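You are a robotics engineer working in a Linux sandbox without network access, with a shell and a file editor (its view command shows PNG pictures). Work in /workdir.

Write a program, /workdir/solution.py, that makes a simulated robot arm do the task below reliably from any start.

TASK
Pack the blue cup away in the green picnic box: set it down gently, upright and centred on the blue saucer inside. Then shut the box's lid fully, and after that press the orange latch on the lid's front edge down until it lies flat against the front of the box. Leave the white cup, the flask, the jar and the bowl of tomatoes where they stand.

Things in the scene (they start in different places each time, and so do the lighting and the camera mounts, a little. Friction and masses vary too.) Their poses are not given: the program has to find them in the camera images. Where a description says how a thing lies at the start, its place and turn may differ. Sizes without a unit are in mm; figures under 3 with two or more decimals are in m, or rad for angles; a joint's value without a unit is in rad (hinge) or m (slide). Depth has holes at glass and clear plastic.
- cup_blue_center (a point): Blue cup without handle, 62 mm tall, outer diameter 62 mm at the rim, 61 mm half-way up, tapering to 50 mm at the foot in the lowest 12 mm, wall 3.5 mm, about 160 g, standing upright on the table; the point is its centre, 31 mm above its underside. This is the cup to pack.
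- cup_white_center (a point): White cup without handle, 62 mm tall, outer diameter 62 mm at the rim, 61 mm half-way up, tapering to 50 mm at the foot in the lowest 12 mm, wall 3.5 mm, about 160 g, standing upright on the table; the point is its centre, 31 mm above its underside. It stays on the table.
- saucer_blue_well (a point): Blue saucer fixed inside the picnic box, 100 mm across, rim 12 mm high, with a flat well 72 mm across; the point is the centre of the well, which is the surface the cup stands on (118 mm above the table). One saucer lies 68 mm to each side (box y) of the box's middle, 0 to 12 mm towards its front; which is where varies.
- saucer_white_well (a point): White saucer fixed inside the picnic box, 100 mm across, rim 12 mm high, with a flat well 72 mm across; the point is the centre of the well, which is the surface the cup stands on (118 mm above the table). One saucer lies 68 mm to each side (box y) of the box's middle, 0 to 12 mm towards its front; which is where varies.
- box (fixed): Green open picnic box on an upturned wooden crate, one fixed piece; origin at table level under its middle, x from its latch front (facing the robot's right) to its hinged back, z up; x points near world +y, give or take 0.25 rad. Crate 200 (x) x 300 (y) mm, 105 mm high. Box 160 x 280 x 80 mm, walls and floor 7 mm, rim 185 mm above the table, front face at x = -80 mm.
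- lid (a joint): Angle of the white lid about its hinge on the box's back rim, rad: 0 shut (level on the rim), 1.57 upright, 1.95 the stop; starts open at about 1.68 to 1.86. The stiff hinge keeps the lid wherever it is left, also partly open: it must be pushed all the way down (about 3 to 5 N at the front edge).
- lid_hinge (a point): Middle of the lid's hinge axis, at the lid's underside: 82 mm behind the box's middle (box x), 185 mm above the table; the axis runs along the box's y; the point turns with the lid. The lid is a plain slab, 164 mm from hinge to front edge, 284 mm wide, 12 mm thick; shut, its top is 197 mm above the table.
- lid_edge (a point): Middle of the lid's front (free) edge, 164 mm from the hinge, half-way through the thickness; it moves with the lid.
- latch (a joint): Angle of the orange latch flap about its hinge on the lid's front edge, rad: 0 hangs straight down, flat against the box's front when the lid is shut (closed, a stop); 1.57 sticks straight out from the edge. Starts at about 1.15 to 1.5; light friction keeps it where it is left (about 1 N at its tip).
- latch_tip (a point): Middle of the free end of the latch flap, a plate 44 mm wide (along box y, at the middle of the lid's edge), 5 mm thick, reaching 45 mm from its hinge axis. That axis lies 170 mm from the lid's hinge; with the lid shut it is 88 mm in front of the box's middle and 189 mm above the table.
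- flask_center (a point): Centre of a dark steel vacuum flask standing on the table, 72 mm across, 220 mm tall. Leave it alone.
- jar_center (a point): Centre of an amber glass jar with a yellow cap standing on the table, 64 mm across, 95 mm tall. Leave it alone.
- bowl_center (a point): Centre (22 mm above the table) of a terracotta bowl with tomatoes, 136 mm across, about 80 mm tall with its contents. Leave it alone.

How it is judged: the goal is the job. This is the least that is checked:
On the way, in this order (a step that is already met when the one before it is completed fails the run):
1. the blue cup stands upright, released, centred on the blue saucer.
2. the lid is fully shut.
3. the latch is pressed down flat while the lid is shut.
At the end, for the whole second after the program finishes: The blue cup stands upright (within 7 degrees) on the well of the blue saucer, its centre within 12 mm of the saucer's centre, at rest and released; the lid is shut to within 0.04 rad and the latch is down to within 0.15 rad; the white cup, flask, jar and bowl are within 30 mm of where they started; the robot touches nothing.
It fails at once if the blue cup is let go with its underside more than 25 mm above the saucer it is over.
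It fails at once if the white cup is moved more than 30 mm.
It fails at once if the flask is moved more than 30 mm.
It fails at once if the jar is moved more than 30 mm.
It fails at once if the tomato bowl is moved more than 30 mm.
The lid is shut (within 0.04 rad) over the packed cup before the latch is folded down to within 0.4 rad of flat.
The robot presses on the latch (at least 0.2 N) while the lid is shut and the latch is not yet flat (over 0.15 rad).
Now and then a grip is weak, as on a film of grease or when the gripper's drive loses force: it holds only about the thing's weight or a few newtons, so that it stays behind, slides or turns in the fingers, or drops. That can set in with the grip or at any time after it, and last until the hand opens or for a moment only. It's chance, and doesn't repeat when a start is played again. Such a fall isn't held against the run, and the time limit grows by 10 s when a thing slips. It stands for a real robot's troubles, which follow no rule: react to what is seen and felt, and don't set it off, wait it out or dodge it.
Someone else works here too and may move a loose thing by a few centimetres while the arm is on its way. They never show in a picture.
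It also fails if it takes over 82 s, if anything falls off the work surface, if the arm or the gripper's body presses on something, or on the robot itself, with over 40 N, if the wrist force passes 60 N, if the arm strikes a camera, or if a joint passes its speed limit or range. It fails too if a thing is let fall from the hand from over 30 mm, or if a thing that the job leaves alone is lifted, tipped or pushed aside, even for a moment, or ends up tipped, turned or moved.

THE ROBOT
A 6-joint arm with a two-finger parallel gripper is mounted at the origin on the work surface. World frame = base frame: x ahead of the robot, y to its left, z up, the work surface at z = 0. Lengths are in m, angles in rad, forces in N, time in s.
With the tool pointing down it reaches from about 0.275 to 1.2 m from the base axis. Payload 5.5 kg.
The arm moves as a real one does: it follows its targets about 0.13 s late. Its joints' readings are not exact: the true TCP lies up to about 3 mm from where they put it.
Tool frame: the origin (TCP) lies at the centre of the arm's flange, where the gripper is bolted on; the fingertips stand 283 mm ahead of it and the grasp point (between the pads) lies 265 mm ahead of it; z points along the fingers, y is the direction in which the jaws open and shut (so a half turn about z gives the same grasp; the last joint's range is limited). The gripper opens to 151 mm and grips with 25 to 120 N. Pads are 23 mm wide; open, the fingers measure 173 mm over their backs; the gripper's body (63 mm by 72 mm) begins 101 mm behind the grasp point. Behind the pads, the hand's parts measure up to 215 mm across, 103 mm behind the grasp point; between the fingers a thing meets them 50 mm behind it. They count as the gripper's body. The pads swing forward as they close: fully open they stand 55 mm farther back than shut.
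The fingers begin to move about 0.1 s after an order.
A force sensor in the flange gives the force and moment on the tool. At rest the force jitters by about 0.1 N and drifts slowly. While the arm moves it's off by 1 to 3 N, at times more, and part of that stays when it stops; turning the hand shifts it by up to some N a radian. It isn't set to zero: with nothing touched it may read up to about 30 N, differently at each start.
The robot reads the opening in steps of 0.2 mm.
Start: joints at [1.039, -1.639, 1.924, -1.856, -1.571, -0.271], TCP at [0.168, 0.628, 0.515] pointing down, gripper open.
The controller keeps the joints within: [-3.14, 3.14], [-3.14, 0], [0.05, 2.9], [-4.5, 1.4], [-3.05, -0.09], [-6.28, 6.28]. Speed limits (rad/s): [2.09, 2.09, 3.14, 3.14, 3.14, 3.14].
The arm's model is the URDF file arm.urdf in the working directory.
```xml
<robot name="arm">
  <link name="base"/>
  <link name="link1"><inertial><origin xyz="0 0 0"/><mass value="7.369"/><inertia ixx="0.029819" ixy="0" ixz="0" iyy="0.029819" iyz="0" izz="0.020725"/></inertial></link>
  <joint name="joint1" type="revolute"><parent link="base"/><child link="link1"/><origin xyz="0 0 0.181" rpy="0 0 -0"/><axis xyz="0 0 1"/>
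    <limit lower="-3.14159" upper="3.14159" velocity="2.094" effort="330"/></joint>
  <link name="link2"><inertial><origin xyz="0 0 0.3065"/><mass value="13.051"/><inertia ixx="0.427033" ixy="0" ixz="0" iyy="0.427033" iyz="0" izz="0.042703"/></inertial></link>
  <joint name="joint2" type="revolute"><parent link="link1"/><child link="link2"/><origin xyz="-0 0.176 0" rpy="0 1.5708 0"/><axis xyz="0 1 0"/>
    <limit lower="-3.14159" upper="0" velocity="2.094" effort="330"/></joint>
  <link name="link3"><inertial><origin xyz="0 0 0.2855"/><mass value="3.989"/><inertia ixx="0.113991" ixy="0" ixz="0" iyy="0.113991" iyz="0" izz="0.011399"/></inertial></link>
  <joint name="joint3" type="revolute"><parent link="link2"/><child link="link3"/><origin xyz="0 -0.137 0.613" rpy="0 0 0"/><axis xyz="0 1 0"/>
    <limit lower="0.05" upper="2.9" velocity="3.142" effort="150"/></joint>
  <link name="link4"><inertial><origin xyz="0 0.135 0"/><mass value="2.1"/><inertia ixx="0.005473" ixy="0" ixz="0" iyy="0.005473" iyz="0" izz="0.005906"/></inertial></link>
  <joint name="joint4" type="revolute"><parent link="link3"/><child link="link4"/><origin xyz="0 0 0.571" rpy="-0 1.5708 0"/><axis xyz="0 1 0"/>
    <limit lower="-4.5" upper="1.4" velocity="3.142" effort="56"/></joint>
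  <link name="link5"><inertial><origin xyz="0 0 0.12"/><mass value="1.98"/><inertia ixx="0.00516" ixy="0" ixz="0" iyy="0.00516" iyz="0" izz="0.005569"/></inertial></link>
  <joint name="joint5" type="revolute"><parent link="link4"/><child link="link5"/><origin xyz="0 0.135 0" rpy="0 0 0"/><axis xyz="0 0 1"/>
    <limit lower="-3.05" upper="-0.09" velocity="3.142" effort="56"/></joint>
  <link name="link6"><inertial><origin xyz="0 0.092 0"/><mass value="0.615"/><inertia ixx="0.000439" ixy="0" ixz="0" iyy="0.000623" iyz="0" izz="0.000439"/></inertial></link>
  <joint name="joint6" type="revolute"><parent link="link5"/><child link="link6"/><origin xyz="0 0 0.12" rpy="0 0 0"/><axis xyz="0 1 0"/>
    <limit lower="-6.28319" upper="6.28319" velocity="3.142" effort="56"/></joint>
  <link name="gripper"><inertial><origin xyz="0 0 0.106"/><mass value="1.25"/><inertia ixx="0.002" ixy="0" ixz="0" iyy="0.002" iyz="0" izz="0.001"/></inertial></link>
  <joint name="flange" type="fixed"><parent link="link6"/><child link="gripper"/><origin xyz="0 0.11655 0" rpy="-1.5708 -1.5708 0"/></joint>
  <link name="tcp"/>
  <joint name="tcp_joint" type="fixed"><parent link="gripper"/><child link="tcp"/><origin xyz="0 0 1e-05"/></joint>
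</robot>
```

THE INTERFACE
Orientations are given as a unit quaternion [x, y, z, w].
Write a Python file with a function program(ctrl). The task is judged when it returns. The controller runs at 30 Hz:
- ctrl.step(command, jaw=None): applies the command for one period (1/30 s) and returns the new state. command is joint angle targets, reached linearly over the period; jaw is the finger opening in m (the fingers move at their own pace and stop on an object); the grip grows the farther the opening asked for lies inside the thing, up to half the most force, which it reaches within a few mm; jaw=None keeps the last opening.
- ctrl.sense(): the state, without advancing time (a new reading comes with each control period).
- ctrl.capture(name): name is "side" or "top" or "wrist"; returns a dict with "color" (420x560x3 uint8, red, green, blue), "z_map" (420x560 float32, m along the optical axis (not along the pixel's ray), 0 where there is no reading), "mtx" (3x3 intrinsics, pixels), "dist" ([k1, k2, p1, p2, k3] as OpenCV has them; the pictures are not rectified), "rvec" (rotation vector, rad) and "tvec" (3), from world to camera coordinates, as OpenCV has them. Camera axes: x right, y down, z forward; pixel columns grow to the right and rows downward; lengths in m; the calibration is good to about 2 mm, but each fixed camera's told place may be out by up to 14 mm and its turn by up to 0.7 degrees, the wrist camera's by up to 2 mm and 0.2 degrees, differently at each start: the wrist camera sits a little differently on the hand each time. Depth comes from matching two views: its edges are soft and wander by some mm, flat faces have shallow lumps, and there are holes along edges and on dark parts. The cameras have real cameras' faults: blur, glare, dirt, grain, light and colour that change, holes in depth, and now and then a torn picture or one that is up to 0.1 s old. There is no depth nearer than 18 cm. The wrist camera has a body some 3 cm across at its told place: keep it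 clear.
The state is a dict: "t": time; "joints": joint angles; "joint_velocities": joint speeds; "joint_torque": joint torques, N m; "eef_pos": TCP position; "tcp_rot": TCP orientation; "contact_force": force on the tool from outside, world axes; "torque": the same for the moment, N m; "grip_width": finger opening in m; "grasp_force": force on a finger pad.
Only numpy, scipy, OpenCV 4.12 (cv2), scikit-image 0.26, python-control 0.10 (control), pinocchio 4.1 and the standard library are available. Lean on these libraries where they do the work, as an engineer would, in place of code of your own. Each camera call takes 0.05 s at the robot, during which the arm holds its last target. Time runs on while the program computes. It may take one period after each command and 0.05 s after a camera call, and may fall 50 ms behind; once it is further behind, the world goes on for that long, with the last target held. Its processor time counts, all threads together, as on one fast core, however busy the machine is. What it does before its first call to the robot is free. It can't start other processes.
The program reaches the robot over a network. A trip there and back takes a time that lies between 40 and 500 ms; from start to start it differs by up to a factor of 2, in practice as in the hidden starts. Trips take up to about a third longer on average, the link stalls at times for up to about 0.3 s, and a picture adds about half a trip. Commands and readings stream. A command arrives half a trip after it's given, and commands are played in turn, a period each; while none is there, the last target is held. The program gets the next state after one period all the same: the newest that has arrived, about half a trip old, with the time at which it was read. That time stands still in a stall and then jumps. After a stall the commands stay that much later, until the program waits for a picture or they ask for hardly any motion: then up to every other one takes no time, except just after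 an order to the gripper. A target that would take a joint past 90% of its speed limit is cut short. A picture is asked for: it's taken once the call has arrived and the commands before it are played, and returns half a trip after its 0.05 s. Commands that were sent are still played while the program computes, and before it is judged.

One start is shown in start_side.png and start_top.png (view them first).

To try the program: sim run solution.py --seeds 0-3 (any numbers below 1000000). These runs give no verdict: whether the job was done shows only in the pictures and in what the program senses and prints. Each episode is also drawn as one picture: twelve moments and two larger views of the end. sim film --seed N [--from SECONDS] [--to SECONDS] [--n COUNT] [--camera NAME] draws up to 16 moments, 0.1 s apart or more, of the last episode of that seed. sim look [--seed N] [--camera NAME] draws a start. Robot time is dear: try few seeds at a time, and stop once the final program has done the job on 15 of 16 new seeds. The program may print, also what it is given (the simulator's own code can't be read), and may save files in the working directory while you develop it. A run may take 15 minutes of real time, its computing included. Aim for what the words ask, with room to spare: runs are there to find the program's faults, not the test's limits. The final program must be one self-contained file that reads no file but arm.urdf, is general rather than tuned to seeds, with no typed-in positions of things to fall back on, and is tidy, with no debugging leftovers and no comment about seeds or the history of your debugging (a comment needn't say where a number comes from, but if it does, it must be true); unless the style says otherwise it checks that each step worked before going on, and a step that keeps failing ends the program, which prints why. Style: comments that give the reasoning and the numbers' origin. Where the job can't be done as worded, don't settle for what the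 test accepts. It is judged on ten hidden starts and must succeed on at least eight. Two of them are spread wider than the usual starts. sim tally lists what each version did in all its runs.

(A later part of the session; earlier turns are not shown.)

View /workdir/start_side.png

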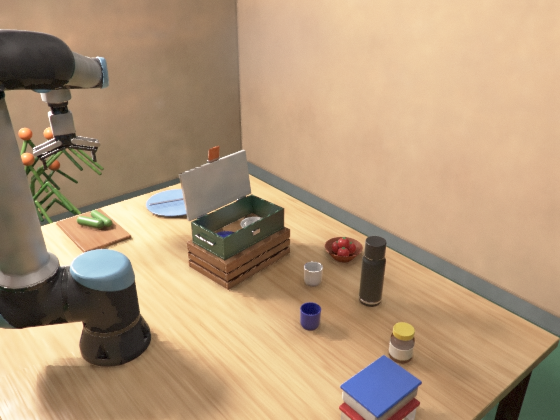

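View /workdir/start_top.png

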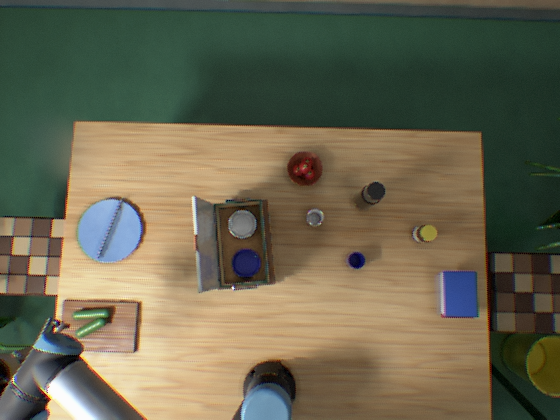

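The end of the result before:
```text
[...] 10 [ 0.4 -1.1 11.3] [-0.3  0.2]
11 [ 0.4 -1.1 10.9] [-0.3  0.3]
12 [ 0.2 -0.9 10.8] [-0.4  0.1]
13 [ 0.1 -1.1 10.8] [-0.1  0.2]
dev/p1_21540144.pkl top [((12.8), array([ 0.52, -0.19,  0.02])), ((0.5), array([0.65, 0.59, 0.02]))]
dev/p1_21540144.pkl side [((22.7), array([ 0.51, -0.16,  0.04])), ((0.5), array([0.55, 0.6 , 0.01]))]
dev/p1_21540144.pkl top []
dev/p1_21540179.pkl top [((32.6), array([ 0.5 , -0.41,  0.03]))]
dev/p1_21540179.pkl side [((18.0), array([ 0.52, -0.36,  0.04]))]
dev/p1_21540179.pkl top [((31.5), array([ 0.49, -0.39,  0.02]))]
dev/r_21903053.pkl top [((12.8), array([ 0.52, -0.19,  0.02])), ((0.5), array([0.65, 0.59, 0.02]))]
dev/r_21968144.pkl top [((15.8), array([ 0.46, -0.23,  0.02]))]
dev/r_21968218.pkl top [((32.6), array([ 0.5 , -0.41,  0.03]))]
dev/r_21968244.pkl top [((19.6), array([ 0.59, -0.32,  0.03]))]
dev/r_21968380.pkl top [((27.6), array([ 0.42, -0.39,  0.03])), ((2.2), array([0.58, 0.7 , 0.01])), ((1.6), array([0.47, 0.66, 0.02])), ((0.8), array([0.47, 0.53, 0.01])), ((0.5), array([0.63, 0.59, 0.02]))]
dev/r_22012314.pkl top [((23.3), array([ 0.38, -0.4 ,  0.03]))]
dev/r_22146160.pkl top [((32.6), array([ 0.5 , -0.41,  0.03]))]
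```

```bash
cd /workdir; cat >> dev/ed.py <<'E'
def between(a,b,new):
    i=s.index(a);j=s.index(b,i);rep(s[i:j],new)
E
python3 - <<'E'
import sys;sys.path.insert(0,'dev');from ed import *
between('    def travel','    def heading','''    def travel(self, goal, opening=None):
        """Go up, across (above the lid if it is in the way) and down; the jaws change once up."""
        widest = max(opening or 0.0, JAW_AROUND_CUP, self.arm.state["grip_width"])
        for height in (CARRY_HEIGHT, OVER_LID):
            start, end = self.arm.pose.copy(), goal.copy()
            start[2], end[2] = max(start[2], height), max(end[2], height)
            if min(self.clearance(pose, widest) for pose in np.linspace(start, end, 10)) > 0.015:
                break
        self.arm.move(start)
        if opening is not None:
            self.arm.jaw(opening, wait=False)
        self.arm.move(end)
        self.arm.move(goal)

''')
rep('''        self.arm.jaw(JAW_WIDE, wait=False)
        self.travel(pose, JAW_WIDE)''','''        self.travel(pose, JAW_WIDE)''')
rep('''        self.table_spot = None     # where the cup last was on the table: a place known to be free
''','''        self.table_spot = None     # where the cup last was on the table: a place known to be free
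        self.failed_grasps = []    # not to be tried again while there are others
''')
rep('''        pose = self.best_pose([(pose, self.turning_cost(pose[3]) + 2 * abs(cup.in_hand(pose).turn()))
                               for pose in poses])
''','''
        def cost(pose):
            failures = sum(close(pose, failed, 0.015, 0.1) for failed in self.failed_grasps)
            return self.turning_cost(pose[3]) + 2 * abs(cup.in_hand(pose).turn()) + failures

        pose = self.best_pose([(pose, cost(pose)) for pose in poses])
''')
rep('''def fingertip_reach''','''def close(pose, other, distance, angle):
    return np.linalg.norm(pose[:3] - other[:3]) < distance and np.abs(pose[3:] - other[3:]).max() < angle


def fingertip_reach''')
between('    def pick','    def holding','''    def approach(self, cup):
        """Stop just short of the cup. Returns it as seen from there and the grasp, or None."""
        self.arm.jaw(JAW_AROUND_CUP, wait=False)
        # Someone may move the cup while the arm is on its way, and a fallen cup may still roll.
        for _ in range(4):
            grasp = self.plan_grasp(cup)
            before = backed_off(grasp, self.STAND_OFF)
            if close(before, self.arm.pose, 0.06, 0.3):
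                self.arm.move(before)
            else:
                self.travel(before)
            planned, cup = cup, self.observe(self.cup_in_view, cup)
            if cup is None:
                break
            self.cup_hint = cup.centre
            if np.linalg.norm(cup.centre - planned.centre) < 0.006 and cup.axis @ planned.axis > 0.97:
                return cup, self.grasp_pose(cup, *grasp[3:])
            self.report("the cup has moved")
        self.failed_grasps.append(grasp)
        return None

    def pick(self, cup, grasp):
        """Grip the cup. Returns its pose in the hand frame, or None with the hand open and clear."""
        arm = self.arm
        arm.move(backed_off(grasp, self.STAND_OFF))
        arm.tare()
        if arm.move(grasp, speed=0.12, force_limit=10):
            seen = self.observe(measure_cup, self.box, cup)
            if seen is not None and np.linalg.norm(seen.centre - cup.centre) < 0.005:
                arm.jaw(JAW_GRIP)
                held = self.observe(measure_cup, self.box, seen) if self.holding() else None
                if held is not None and self.grip_is_firm():
                    if not self.box.covers(cup.centre):
                        self.table_spot = np.r_[cup.centre[:2], self.box.z]
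                        if held.lean() < np.radians(6):     # the fit's noise: it stands on the table
                            held.axis = UP
                    return held.in_hand(arm.pose)
        self.report("no good grip on the cup; trying again")
        self.failed_grasps.append(grasp)
        self.let_go()
        return None

    def grip_is_firm(self):
        """A sound grip reads about 60 N."""
        return self.arm.state["grasp_force"] > 20

''')
between('    def plan_on_saucer','    def plan_on_table','''    def plan_on_saucer(self, held):
        """A hand pose and the saucer's well; None if the cup can't be stood there as it is held."""
        if abs(held.turn()) > MAX_TILT:
            return None
        pose = self.best_pose([(self.resting_pose(held, self.saucer, self.box.yaw - np.pi + turn), abs(turn))
                               for turn in self.YAWS])
        return None if pose is None else (pose, self.saucer)

''')
rep('''        grid = np.arange(-0.20''','''        self.report("the cup can't go on the saucer as it is held; taking it to the table")
        grid = np.arange(-0.20''')
between('    def set_down','    def seated','''    def can_rest(self, held, spot):
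        """Whether the cup can go straight down to `spot`, with a small change of tilt at most."""
        rest = self.resting_pose(held, spot, self.arm.pose[3])
        return abs(rest[4] - self.arm.pose[4]) < 0.25 and self.clearance(rest) > self.MIN_CLEARANCE

    def set_down(self, held, spot):
        """From just above `spot`: feel for the surface, and only then let go."""
        arm = self.arm
        rest = self.resting_pose(held, spot, arm.pose[3])
        # The last 4 mm, which the measurements can't vouch for, are felt. In a weak grip the cup
        # just slides up the pads, so 6 mm below where the surface should be counts as down too.
        if not arm.move(shifted(rest, 0.004 * UP), speed=0.06, force_limit=8):
            arm.move(shifted(arm.pose, 0.002 * UP))
        arm.tare()
        arm.press(-UP, arm.pose[2] - rest[2] + 0.006, 2.5)
        if not self.holding():
            raise CupLost
        if arm.pose[2] - rest[2] > 0.008:
            # Stopped early: either the cup has slid down in the fingers or it rests on something.
            if arm.pose[2] - self.resting_pose(self.check_hold(held), spot, rest[3])[2] > 0.015:
                raise Failure("something is in the way under the cup")
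        self.let_go()

    def deliver(self, held):
        """Take the gripped cup to the saucer, or to the table if it needs a new grip first."""
        arm = self.arm
        from_table = not self.box.covers(arm.pose[:3])
        arm.move(shifted(arm.pose, 0.020 * UP), speed=0.15)
        gripped, held = held, self.check_hold(held)
        slid = np.linalg.norm(held.centre - gripped.centre) > 0.004
        if (slid or not self.grip_is_firm()) and from_table and self.can_rest(held, self.table_spot):
            self.report("the grip is weak; setting the cup back for a new one")
            arm.tare()
            self.set_down(held, self.table_spot)
            return
        # The cup may slide or turn at any time, so it is measured again above the spot and once
        # more 20 mm from the surface; if the hand no longer fits in, the place is chosen anew.
        for _ in range(4):
            pose, spot = self.plan_on_saucer(held) or self.plan_on_table(held)
            self.cup_hint = spot
            self.travel(np.r_[pose[:2], CARRY_HEIGHT, pose[3:]])
            held = self.check_hold(held)
            if not self.can_rest(held, spot):
                continue
            arm.tare()
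            if not arm.move(shifted(self.resting_pose(held, spot, pose[3]), 0.020 * UP), 0.20, force_limit=10):
                arm.move(shifted(arm.pose, 0.010 * UP))
            held = self.check_hold(held)
            if self.can_rest(held, spot):
                self.set_down(held, spot)
                return
        raise Failure("the cup keeps turning in the fingers")

''')
rep('''            held = self.pick(cup)
            try:
''','''            approached = self.approach(cup)
            held = approached and self.pick(*approached)
            try:
''')
rep('''                self.arm.jaw(JAW_AROUND_CUP)
                cup = self.find_cup()''','''                cup = self.find_cup()''')
rep("after six grips","after six tries")
rep('''            # The hinge takes about 6 N here. The arc stops 5 mm short and the rest is felt.
''','''            # The hinge takes up to 6 N here. The arc stops 4 mm short and the rest is felt.
            felt_shut = False
''')
rep("np.linspace(first, 0.04, 24)","np.linspace(first, 0.03, 24)")
rep("                arm.press(-UP, 0.012, 11.0)\n","                felt_shut = arm.press(-UP, 0.012, 11.0)\n")
between('''            if angle is None:
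                raise Failure("the wrist camera can't make out the lid")''','''        raise Failure("the lid won't shut")''','''            if angle is not None:
                box.lid = angle
                self.report(f"lid at {angle:.3f} rad")
            # Glare on the lid can blank out its depth; then the stop that was felt has to do.
            if felt_shut if angle is None else angle < 0.02:
                box.lid = 0.0
                return
''')
rep("np.linspace(np.pi / 2, 0.17, 16)","np.linspace(np.pi / 2, 0.13, 16)")
rep('''    def inspect_front(self):
        """Lid and latch angles, seen from in front and above with the fingers beside the latch."""
''','''    def inspect_front(self):
        """Lid and latch angles, seen from in front and above."""
''')
save()
E
(cat dev/drop.py; echo "COND=lambda p:p[2]>0.27 and p[1]>-0.30") > dev/x.py; python3 dev/mk.py dev/x.py; sim run dev/rec.py --seeds 3-4
```

```text
seed 3: ran (19.92 s, 0.3 s of it while the program computed)
  peaks (forces smoothed over 0.04 s; joint_speed as a share of its limit): {'wrist_N': 12.61, 'joint_speed': 0.63}; upsets: ['cup_blue was moved 25 mm at 6.2 s']
  printed:
    /workdir/dev/r_22399238.pkl
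      3.7 s  box at 0.556, 0.182, blue saucer at [0.489 0.17  0.118]
      7.5 s  the cup has moved
    inject drop 13.6083 [ 0.48730377 -0.29961333  0.28476168]
     15.0 s  the cup has slipped out of the fingers
     18.6 s  stopped: there is no room for the fingers around the blue cup
seed 4: ran (69.18 s, 0.4 s of it while the program computed)
  peaks (forces smoothed over 0.04 s; joint_speed as a share of its limit): {'wrist_N': 17.32, 'joint_speed': 0.64}
  printed:
    /workdir/dev/r_22399164.pkl
      4.0 s  box at 0.626, 0.085, blue saucer at [0.691 0.061 0.116]
    inject drop 13.925 [ 0.48629411 -0.29716994  0.28475364]
     15.1 s  the cup has slipped out of the fingers
     25.5 s  the cup can't go on the saucer as it is held; taking it to the table
     52.8 s  cup stands 0.4 mm from the saucer's centre, leaning 0.5 degrees
     60.6 s  lid at -0.014 rad
     67.6 s  latch at -0.008 rad, lid at -0.012 rad
     67.6 s  done
seed 3 drawn, picture: /workdir/pics/film_12_3.png
seed 4 drawn, picture: /workdir/pics/film_12_4.png
2 run
```

```bash
cd /workdir; python3 dev/v3.py dev/r_22399238.pkl; cp dev/b.png dev/c.png; python3 dev/v3.py dev/r_22399164.pkl;  python3 dev/t3.py dev/r_22399238.pkl | tail -3
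```

View /workdir/dev/c.png

View /workdir/dev/b.png

View /workdir/dev/a.png

```text
Traceback (most recent call last):
  File "/workdir/dev/t3.py", line 6, in <module>
    v=mk(l);t=time.time();c=j.cup_in_view(v);p,R=j.arm.forward(l[3]['joints'])
                            ~~~~~~~~~~~~~^^^
  File "/workdir/solution.py", line 801, in cup_in_view
    for _, spot in blue_spots(view, self.box, True)[:2]:
                   ~~~~~~~~~~^^^^^^^^^^^^^^^^^^^^^^
  File "/workdir/solution.py", line 574, in blue_spots
    mask = blue_pixels(view, box, 0.10)
  File "/workdir/solution.py", line 566, in blue_pixels
    height = view.points[..., 2] - box.z
                                   ^^^^^
AttributeError: 'NoneType' object has no attribute 'z'
```

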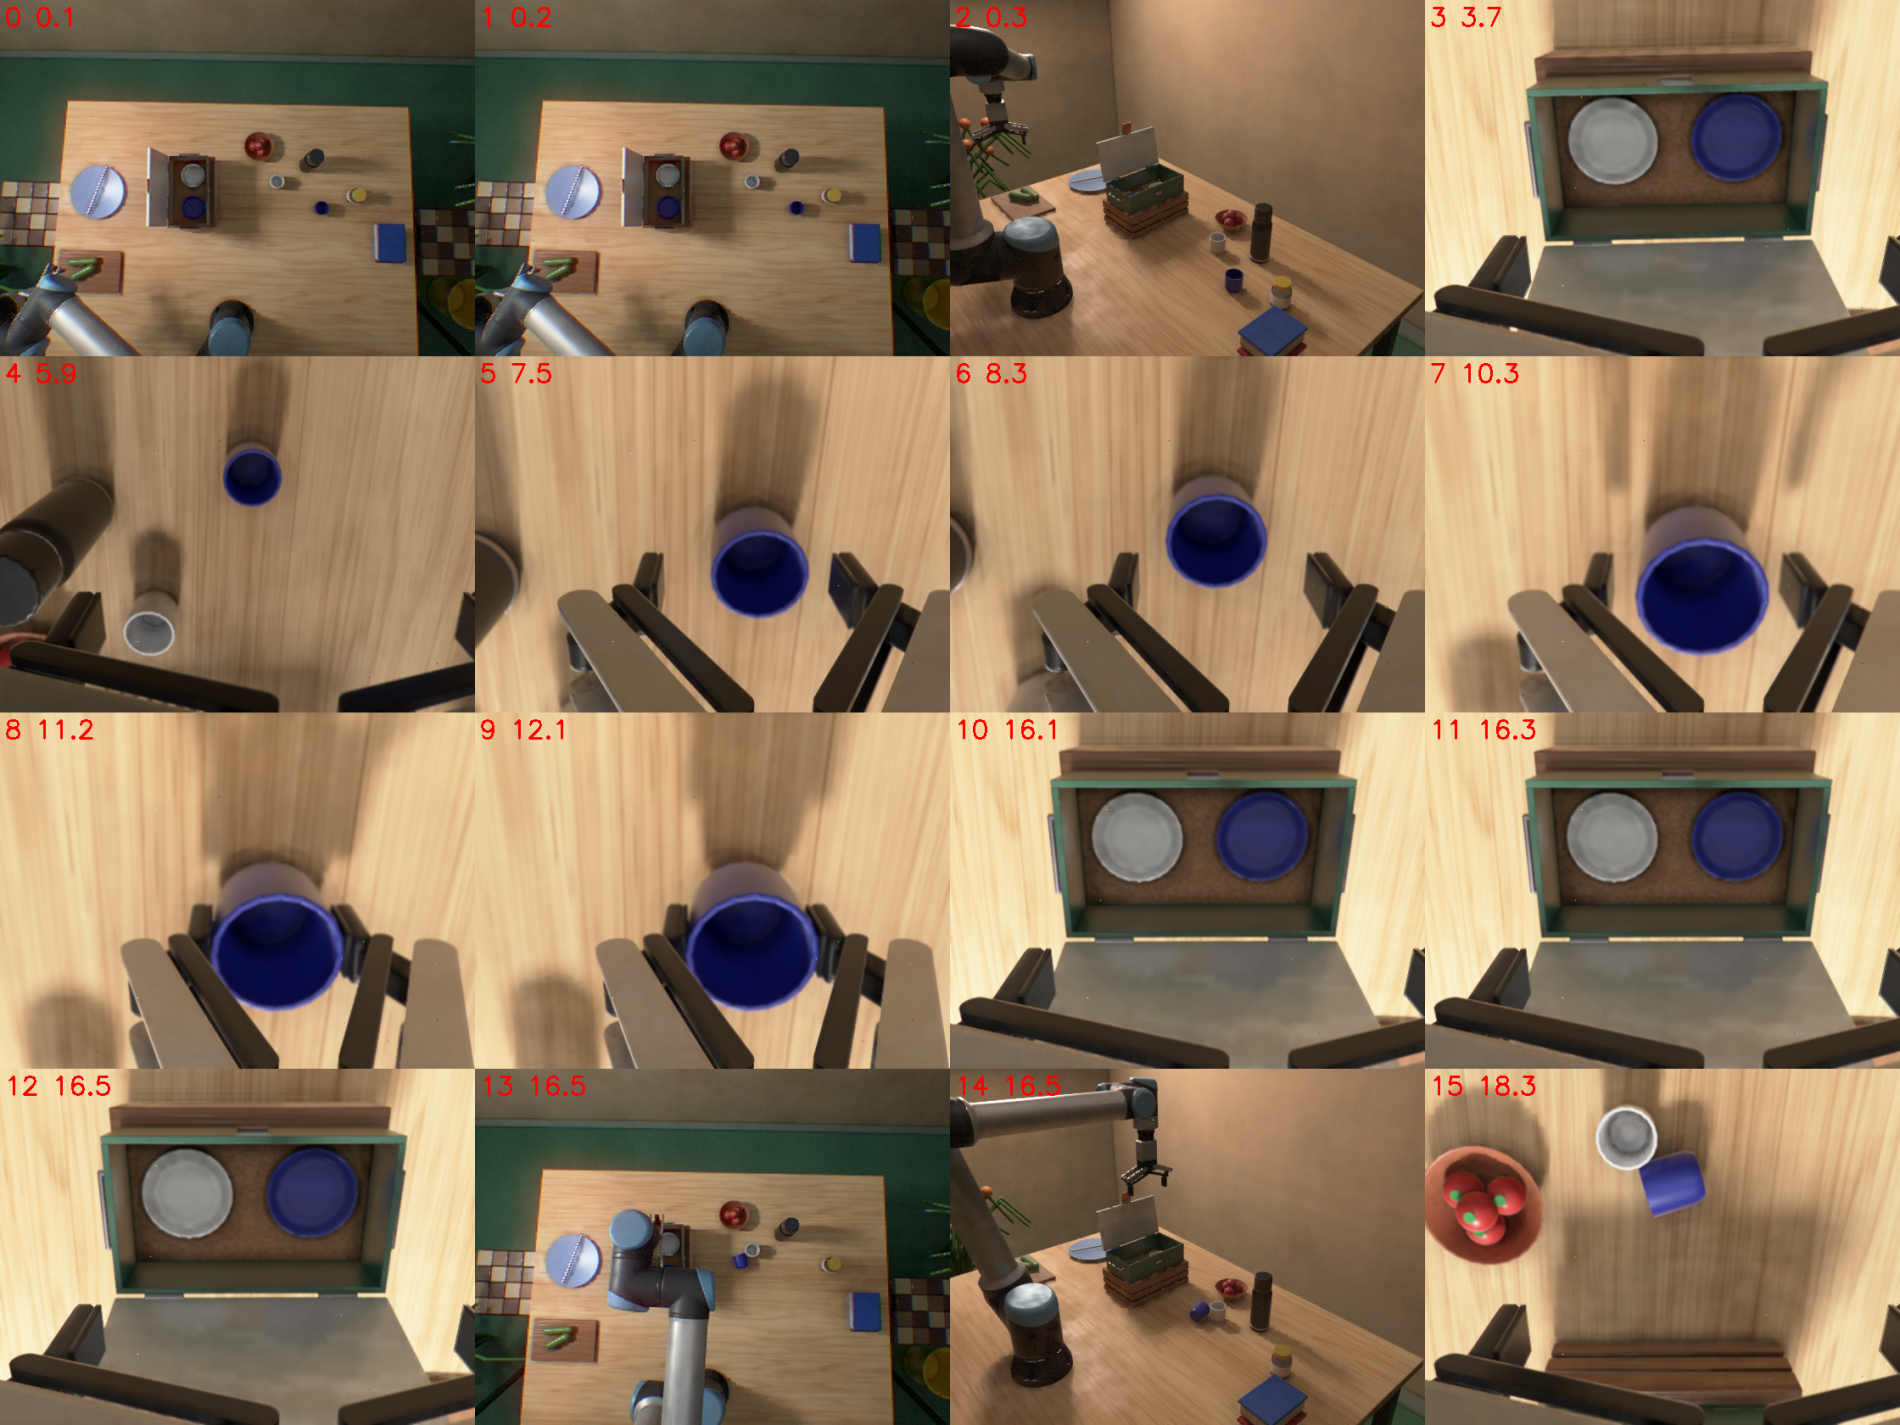

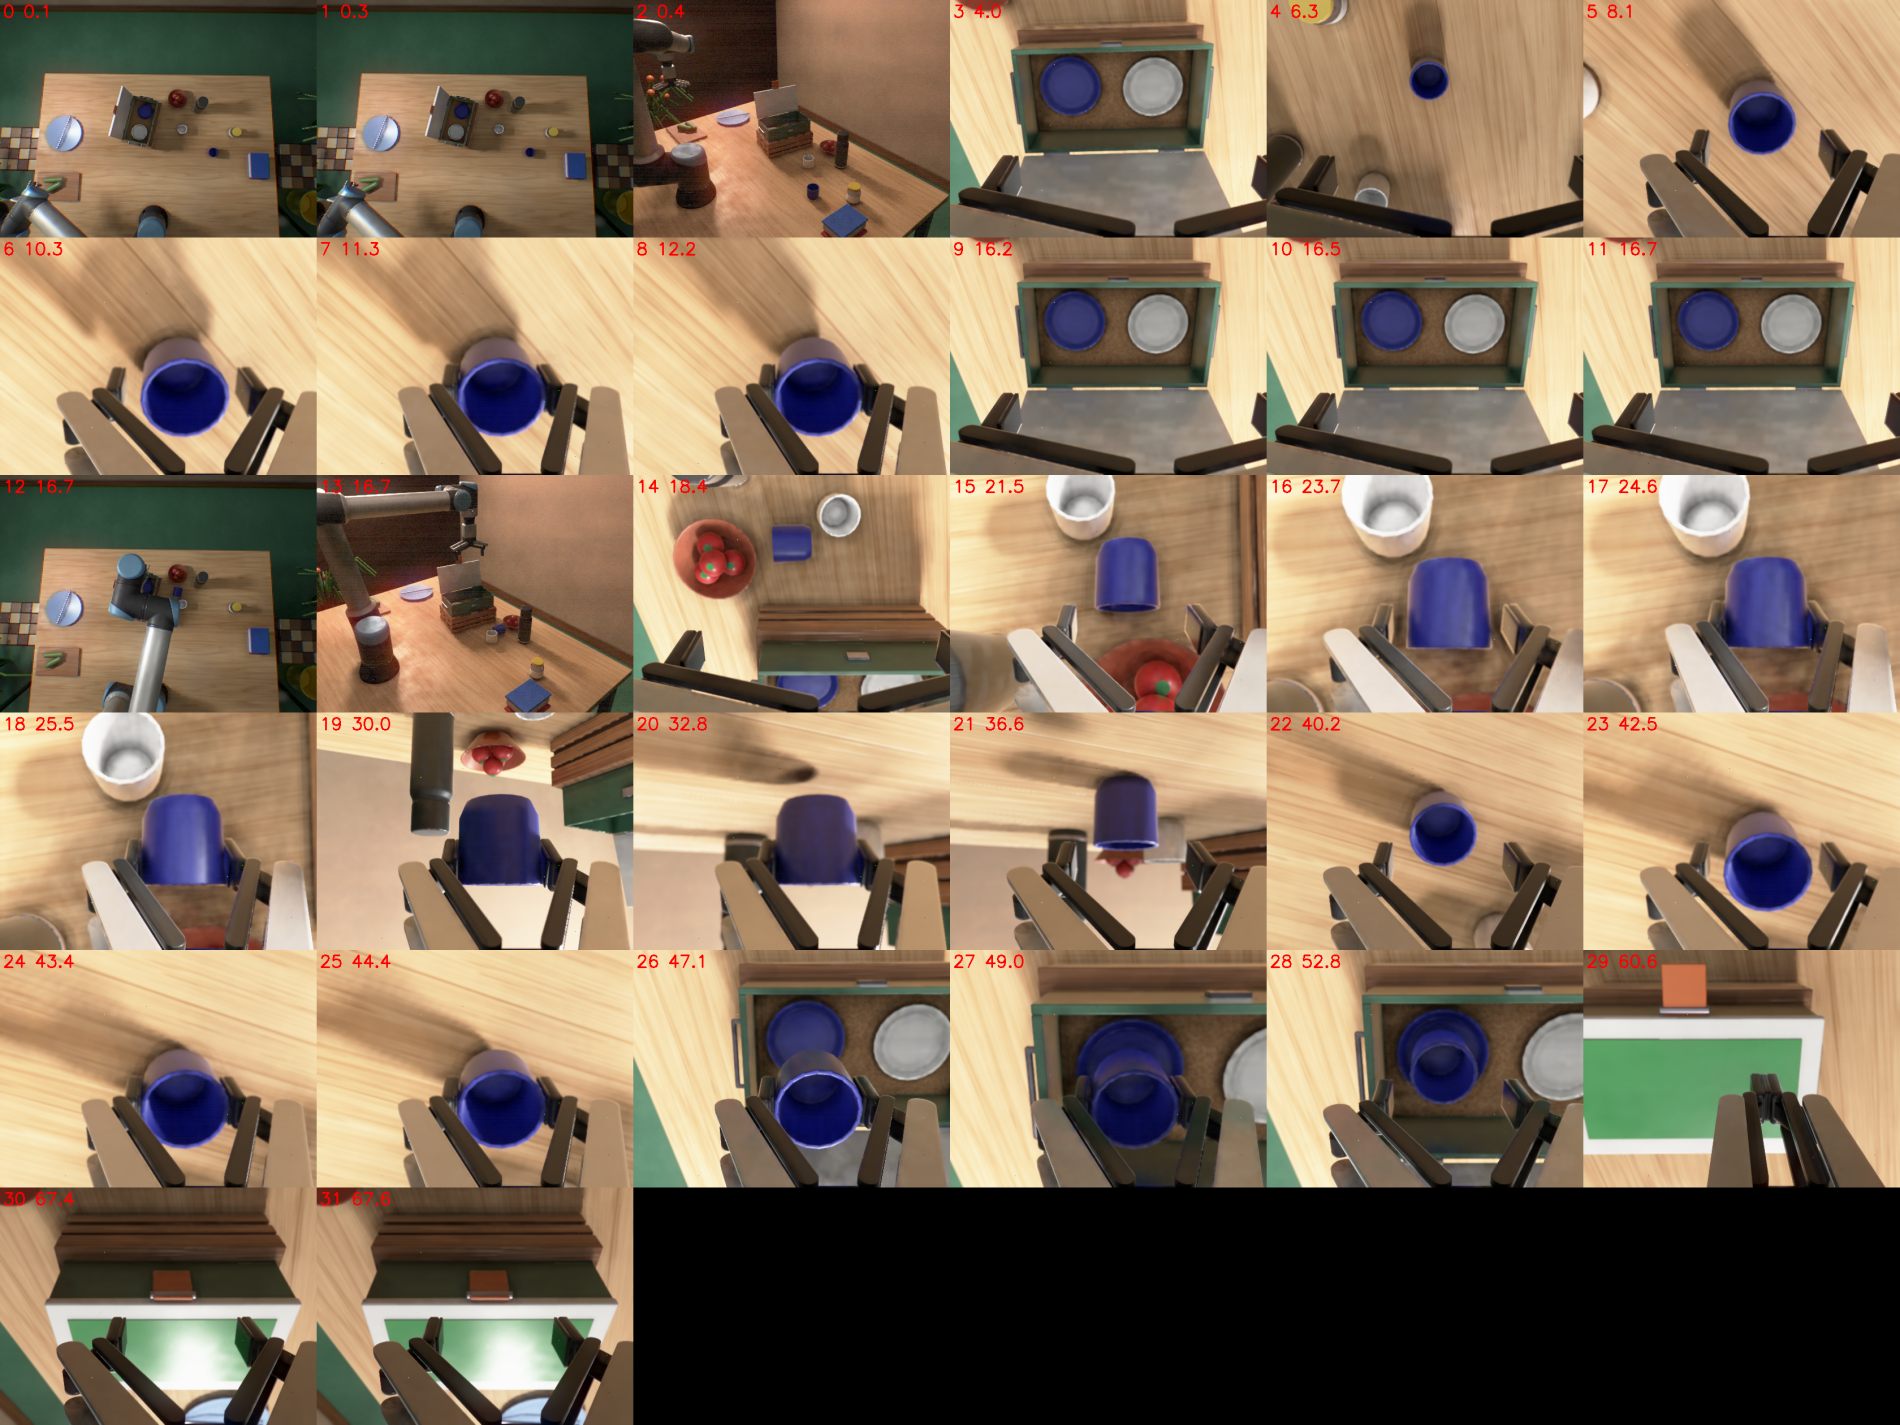

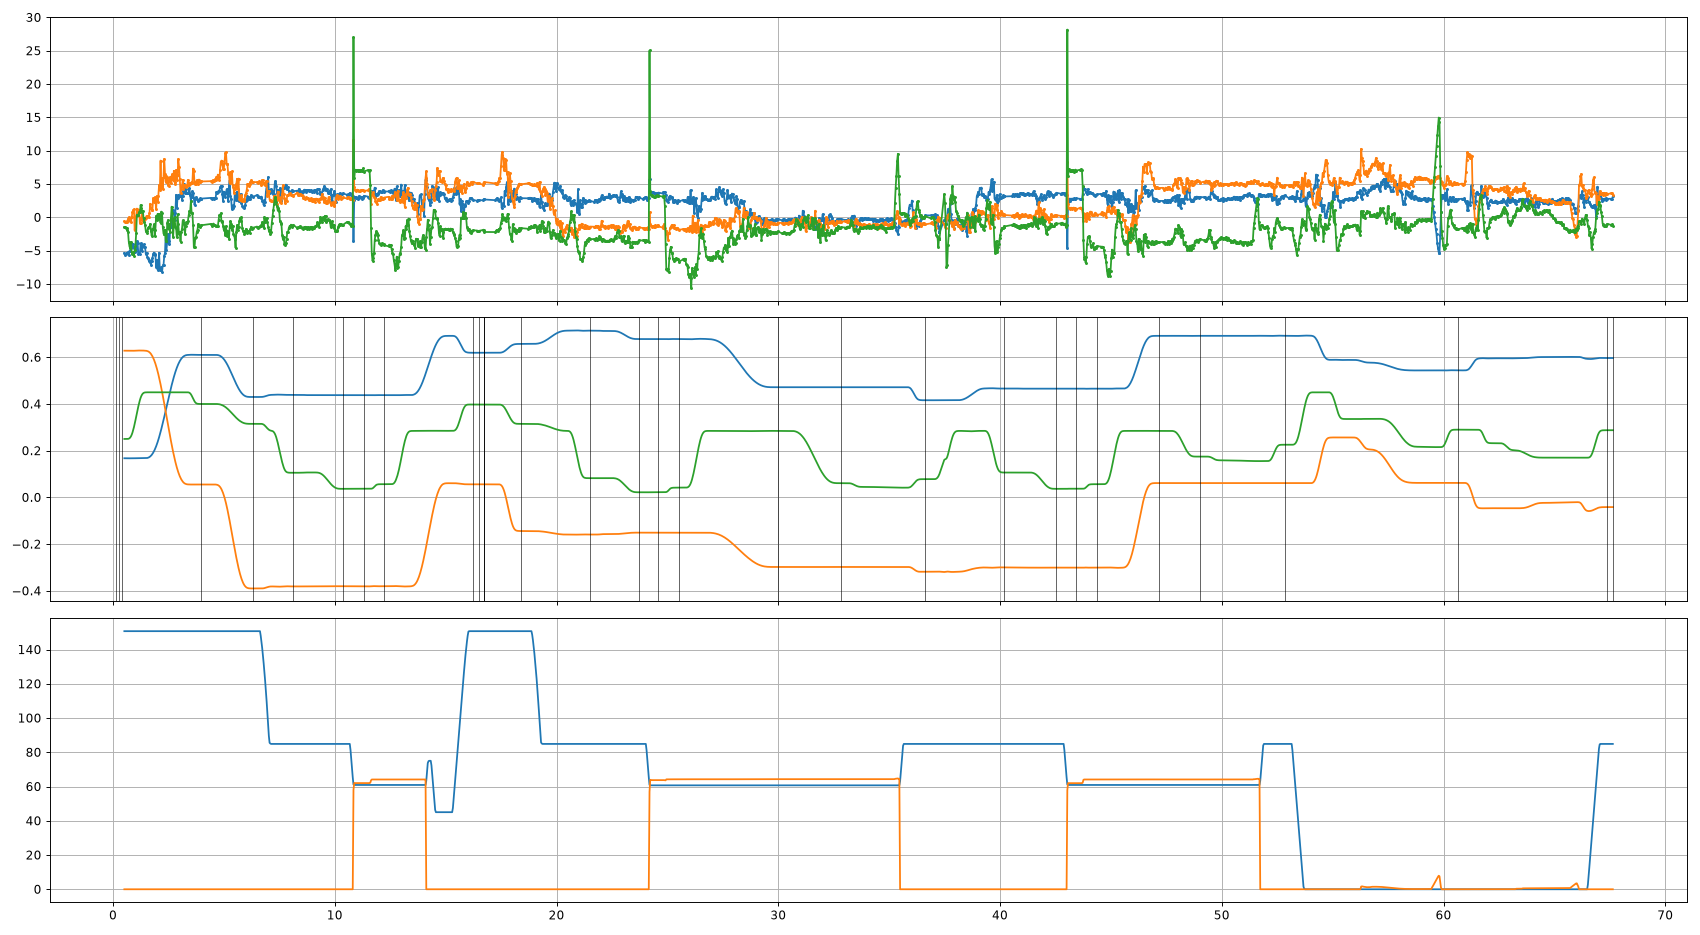

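```bash
cd /workdir; python3 - <<'E'
import sys;sys.path.insert(0,'dev');from ed import *
between('    def grasp_pose','    def approach','''    def plan_grasp(self, cup):
        """Grip across the cup, from as nearly in front of its mouth as there is room for."""
        tilts = np.radians(np.arange(-45, 46, 15))
        places = [GRIP_ABOVE_CENTRE]
        if cup.lean() < np.radians(12):
            yaws, tilts = self.box.yaw + self.YAWS, [0.0]
        elif cup.lean() > np.radians(168):
            yaws, tilts, places = self.box.yaw + self.YAWS[::2], tilts[::3], [-GRIP_ABOVE_CENTRE]
        else:
            # A fallen cup often stops against something, so either end may have to do.
            yaws = np.arctan2(cup.axis[1], cup.axis[0]) + np.array([0, np.pi])
            places = [GRIP_ABOVE_CENTRE, -0.006, -0.018, 0.020]

        candidates = []
        for yaw, tilt, place in product(self.heading(yaws), tilts, places):
            pose = np.r_[cup.centre + place * cup.axis, yaw, tilt]
            pose[2] = max(pose[2], cup.centre[2] + 0.002)      # fingertips clear of the ground
            failures = sum(close(pose, failed, 0.010, 0.1) for failed in self.failed_grasps)
            candidates.append((pose, self.turning_cost(yaw) + 2 * abs(cup.in_hand(pose).turn())
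                               + 20 * abs(place - places[0]) + failures))
        pose = self.best_pose(candidates)
        if pose is None:
            raise Failure("there is no room for the fingers around the blue cup")
        return pose

''')
rep("from dataclasses import dataclass, replace\n","from dataclasses import dataclass, replace\nfrom itertools import product\n")
rep('''cup.axis @ planned.axis > 0.97:
                return cup, self.grasp_pose(cup, *grasp[3:])''','''cup.axis @ planned.axis > 0.99:
                return cup, shifted(grasp, cup.centre - planned.centre)''')
rep("in 1 cm cells","in 5 mm cells");rep("CELL, REACH = 0.01, 1.3","CELL, REACH = 0.005, 1.3")
rep('''        offset = points[:, None] - near
        offset[..., 2] = np.maximum(offset[..., 2], 0)
        return np.linalg.norm(offset, axis=2).min(axis=1, initial=1.0) - self.CELL / 2''','''        above = np.maximum(points[:, 2:] - near[:, 2], 0)
        squares = cdist(points[:, :2], near[:, :2], "sqeuclidean") + above ** 2
        return np.sqrt(squares.min(axis=1, initial=1.0)) - self.CELL / 2''')
rep('''        spots = self.spots_from_afar(rough)
''','''        spots = self.spots_from_afar(rough)
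''')
save()
E
cat > dev/t5.py <<'E'
import sys;sys.path.insert(0,'dev');from t1 import *
import matplotlib; matplotlib.use('Agg'); import matplotlib.pyplot as plt
f,a=plt.subplots(1,3,figsize=(21,8))
for k,(fn,idx) in enumerate([('dev/r_22399238.pkl',15),('dev/r_22399164.pkl',14),('dev/r_22146160.pkl',8)]):
    log,st=pickle.load(open(fn,'rb'));w=[l for l in log if l[1]=='wrist'];top=mk(log[0]);rb=rough_box(top)
    j=Job(Fake(log[idx][3]));j.box=b=measure_box(mk(w[0]),rb);cor=np.array([b.x-rb.x,b.y-rb.y,0]);sp=blue_spots(top,rb,False)[0][1]+cor
    top.discard(top.valid&(top.points[...,2]>.25),3);j.obstacles.update(top.points[top.valid]+cor,b,sp,.055)
    j.cup_in_view(mk(w[1]));c=j.cup_in_view(mk(log[idx]));t=time.time()
    try: g=j.plan_grasp(c);print(c,g,j.clearance(g),np.degrees(c.in_hand(g).turn()),time.time()-t);S=hand_spheres(.085);P=S[:,:3]@hand_rotation(g).T+g[:3];a[k].plot(P[:,0],P[:,1],'k.')
    except Failure as e: print(c,e)
    C=j.obstacles.columns;a[k].scatter(C[:,0],C[:,1],c=C[:,2],s=9,marker='s',cmap='turbo');a[k].plot(*np.c_[c.centre-.031*c.axis,c.centre+.031*c.axis][:2],'b',lw=5);a[k].axis([.3,.95,-.65,.1]);a[k].set_aspect(1)
plt.tight_layout();plt.savefig('dev/a.png',dpi=85)
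E
OMP_NUM_THREADS=1 python3 dev/t5.py
```

View /workdir/dev/a.png

```text
Cup(centre=array([ 0.5636, -0.1393,  0.0281]), axis=array([0.946 , 0.3211, 0.0436])) [ 0.5466 -0.145   0.0301 -2.8144  0.    ] 0.005948379741550097 -87.50330471259628 0.046660423278808594
Cup(centre=array([ 0.6687, -0.1509,  0.0263]), axis=array([ 0.9834, -0.1747,  0.0489])) [ 0.6766 -0.1523  0.0283 -3.3174 -0.5236] 0.020492998991912176 -57.19594931538999 0.018336772918701172
Cup(centre=array([ 0.5532, -0.1598,  0.029 ]), axis=array([ 0.9198, -0.3912,  0.0304])) [ 0.5605 -0.163   0.031  -0.4022  0.5236] 0.017535381703248316 58.256188999916844 0.016831159591674805
```

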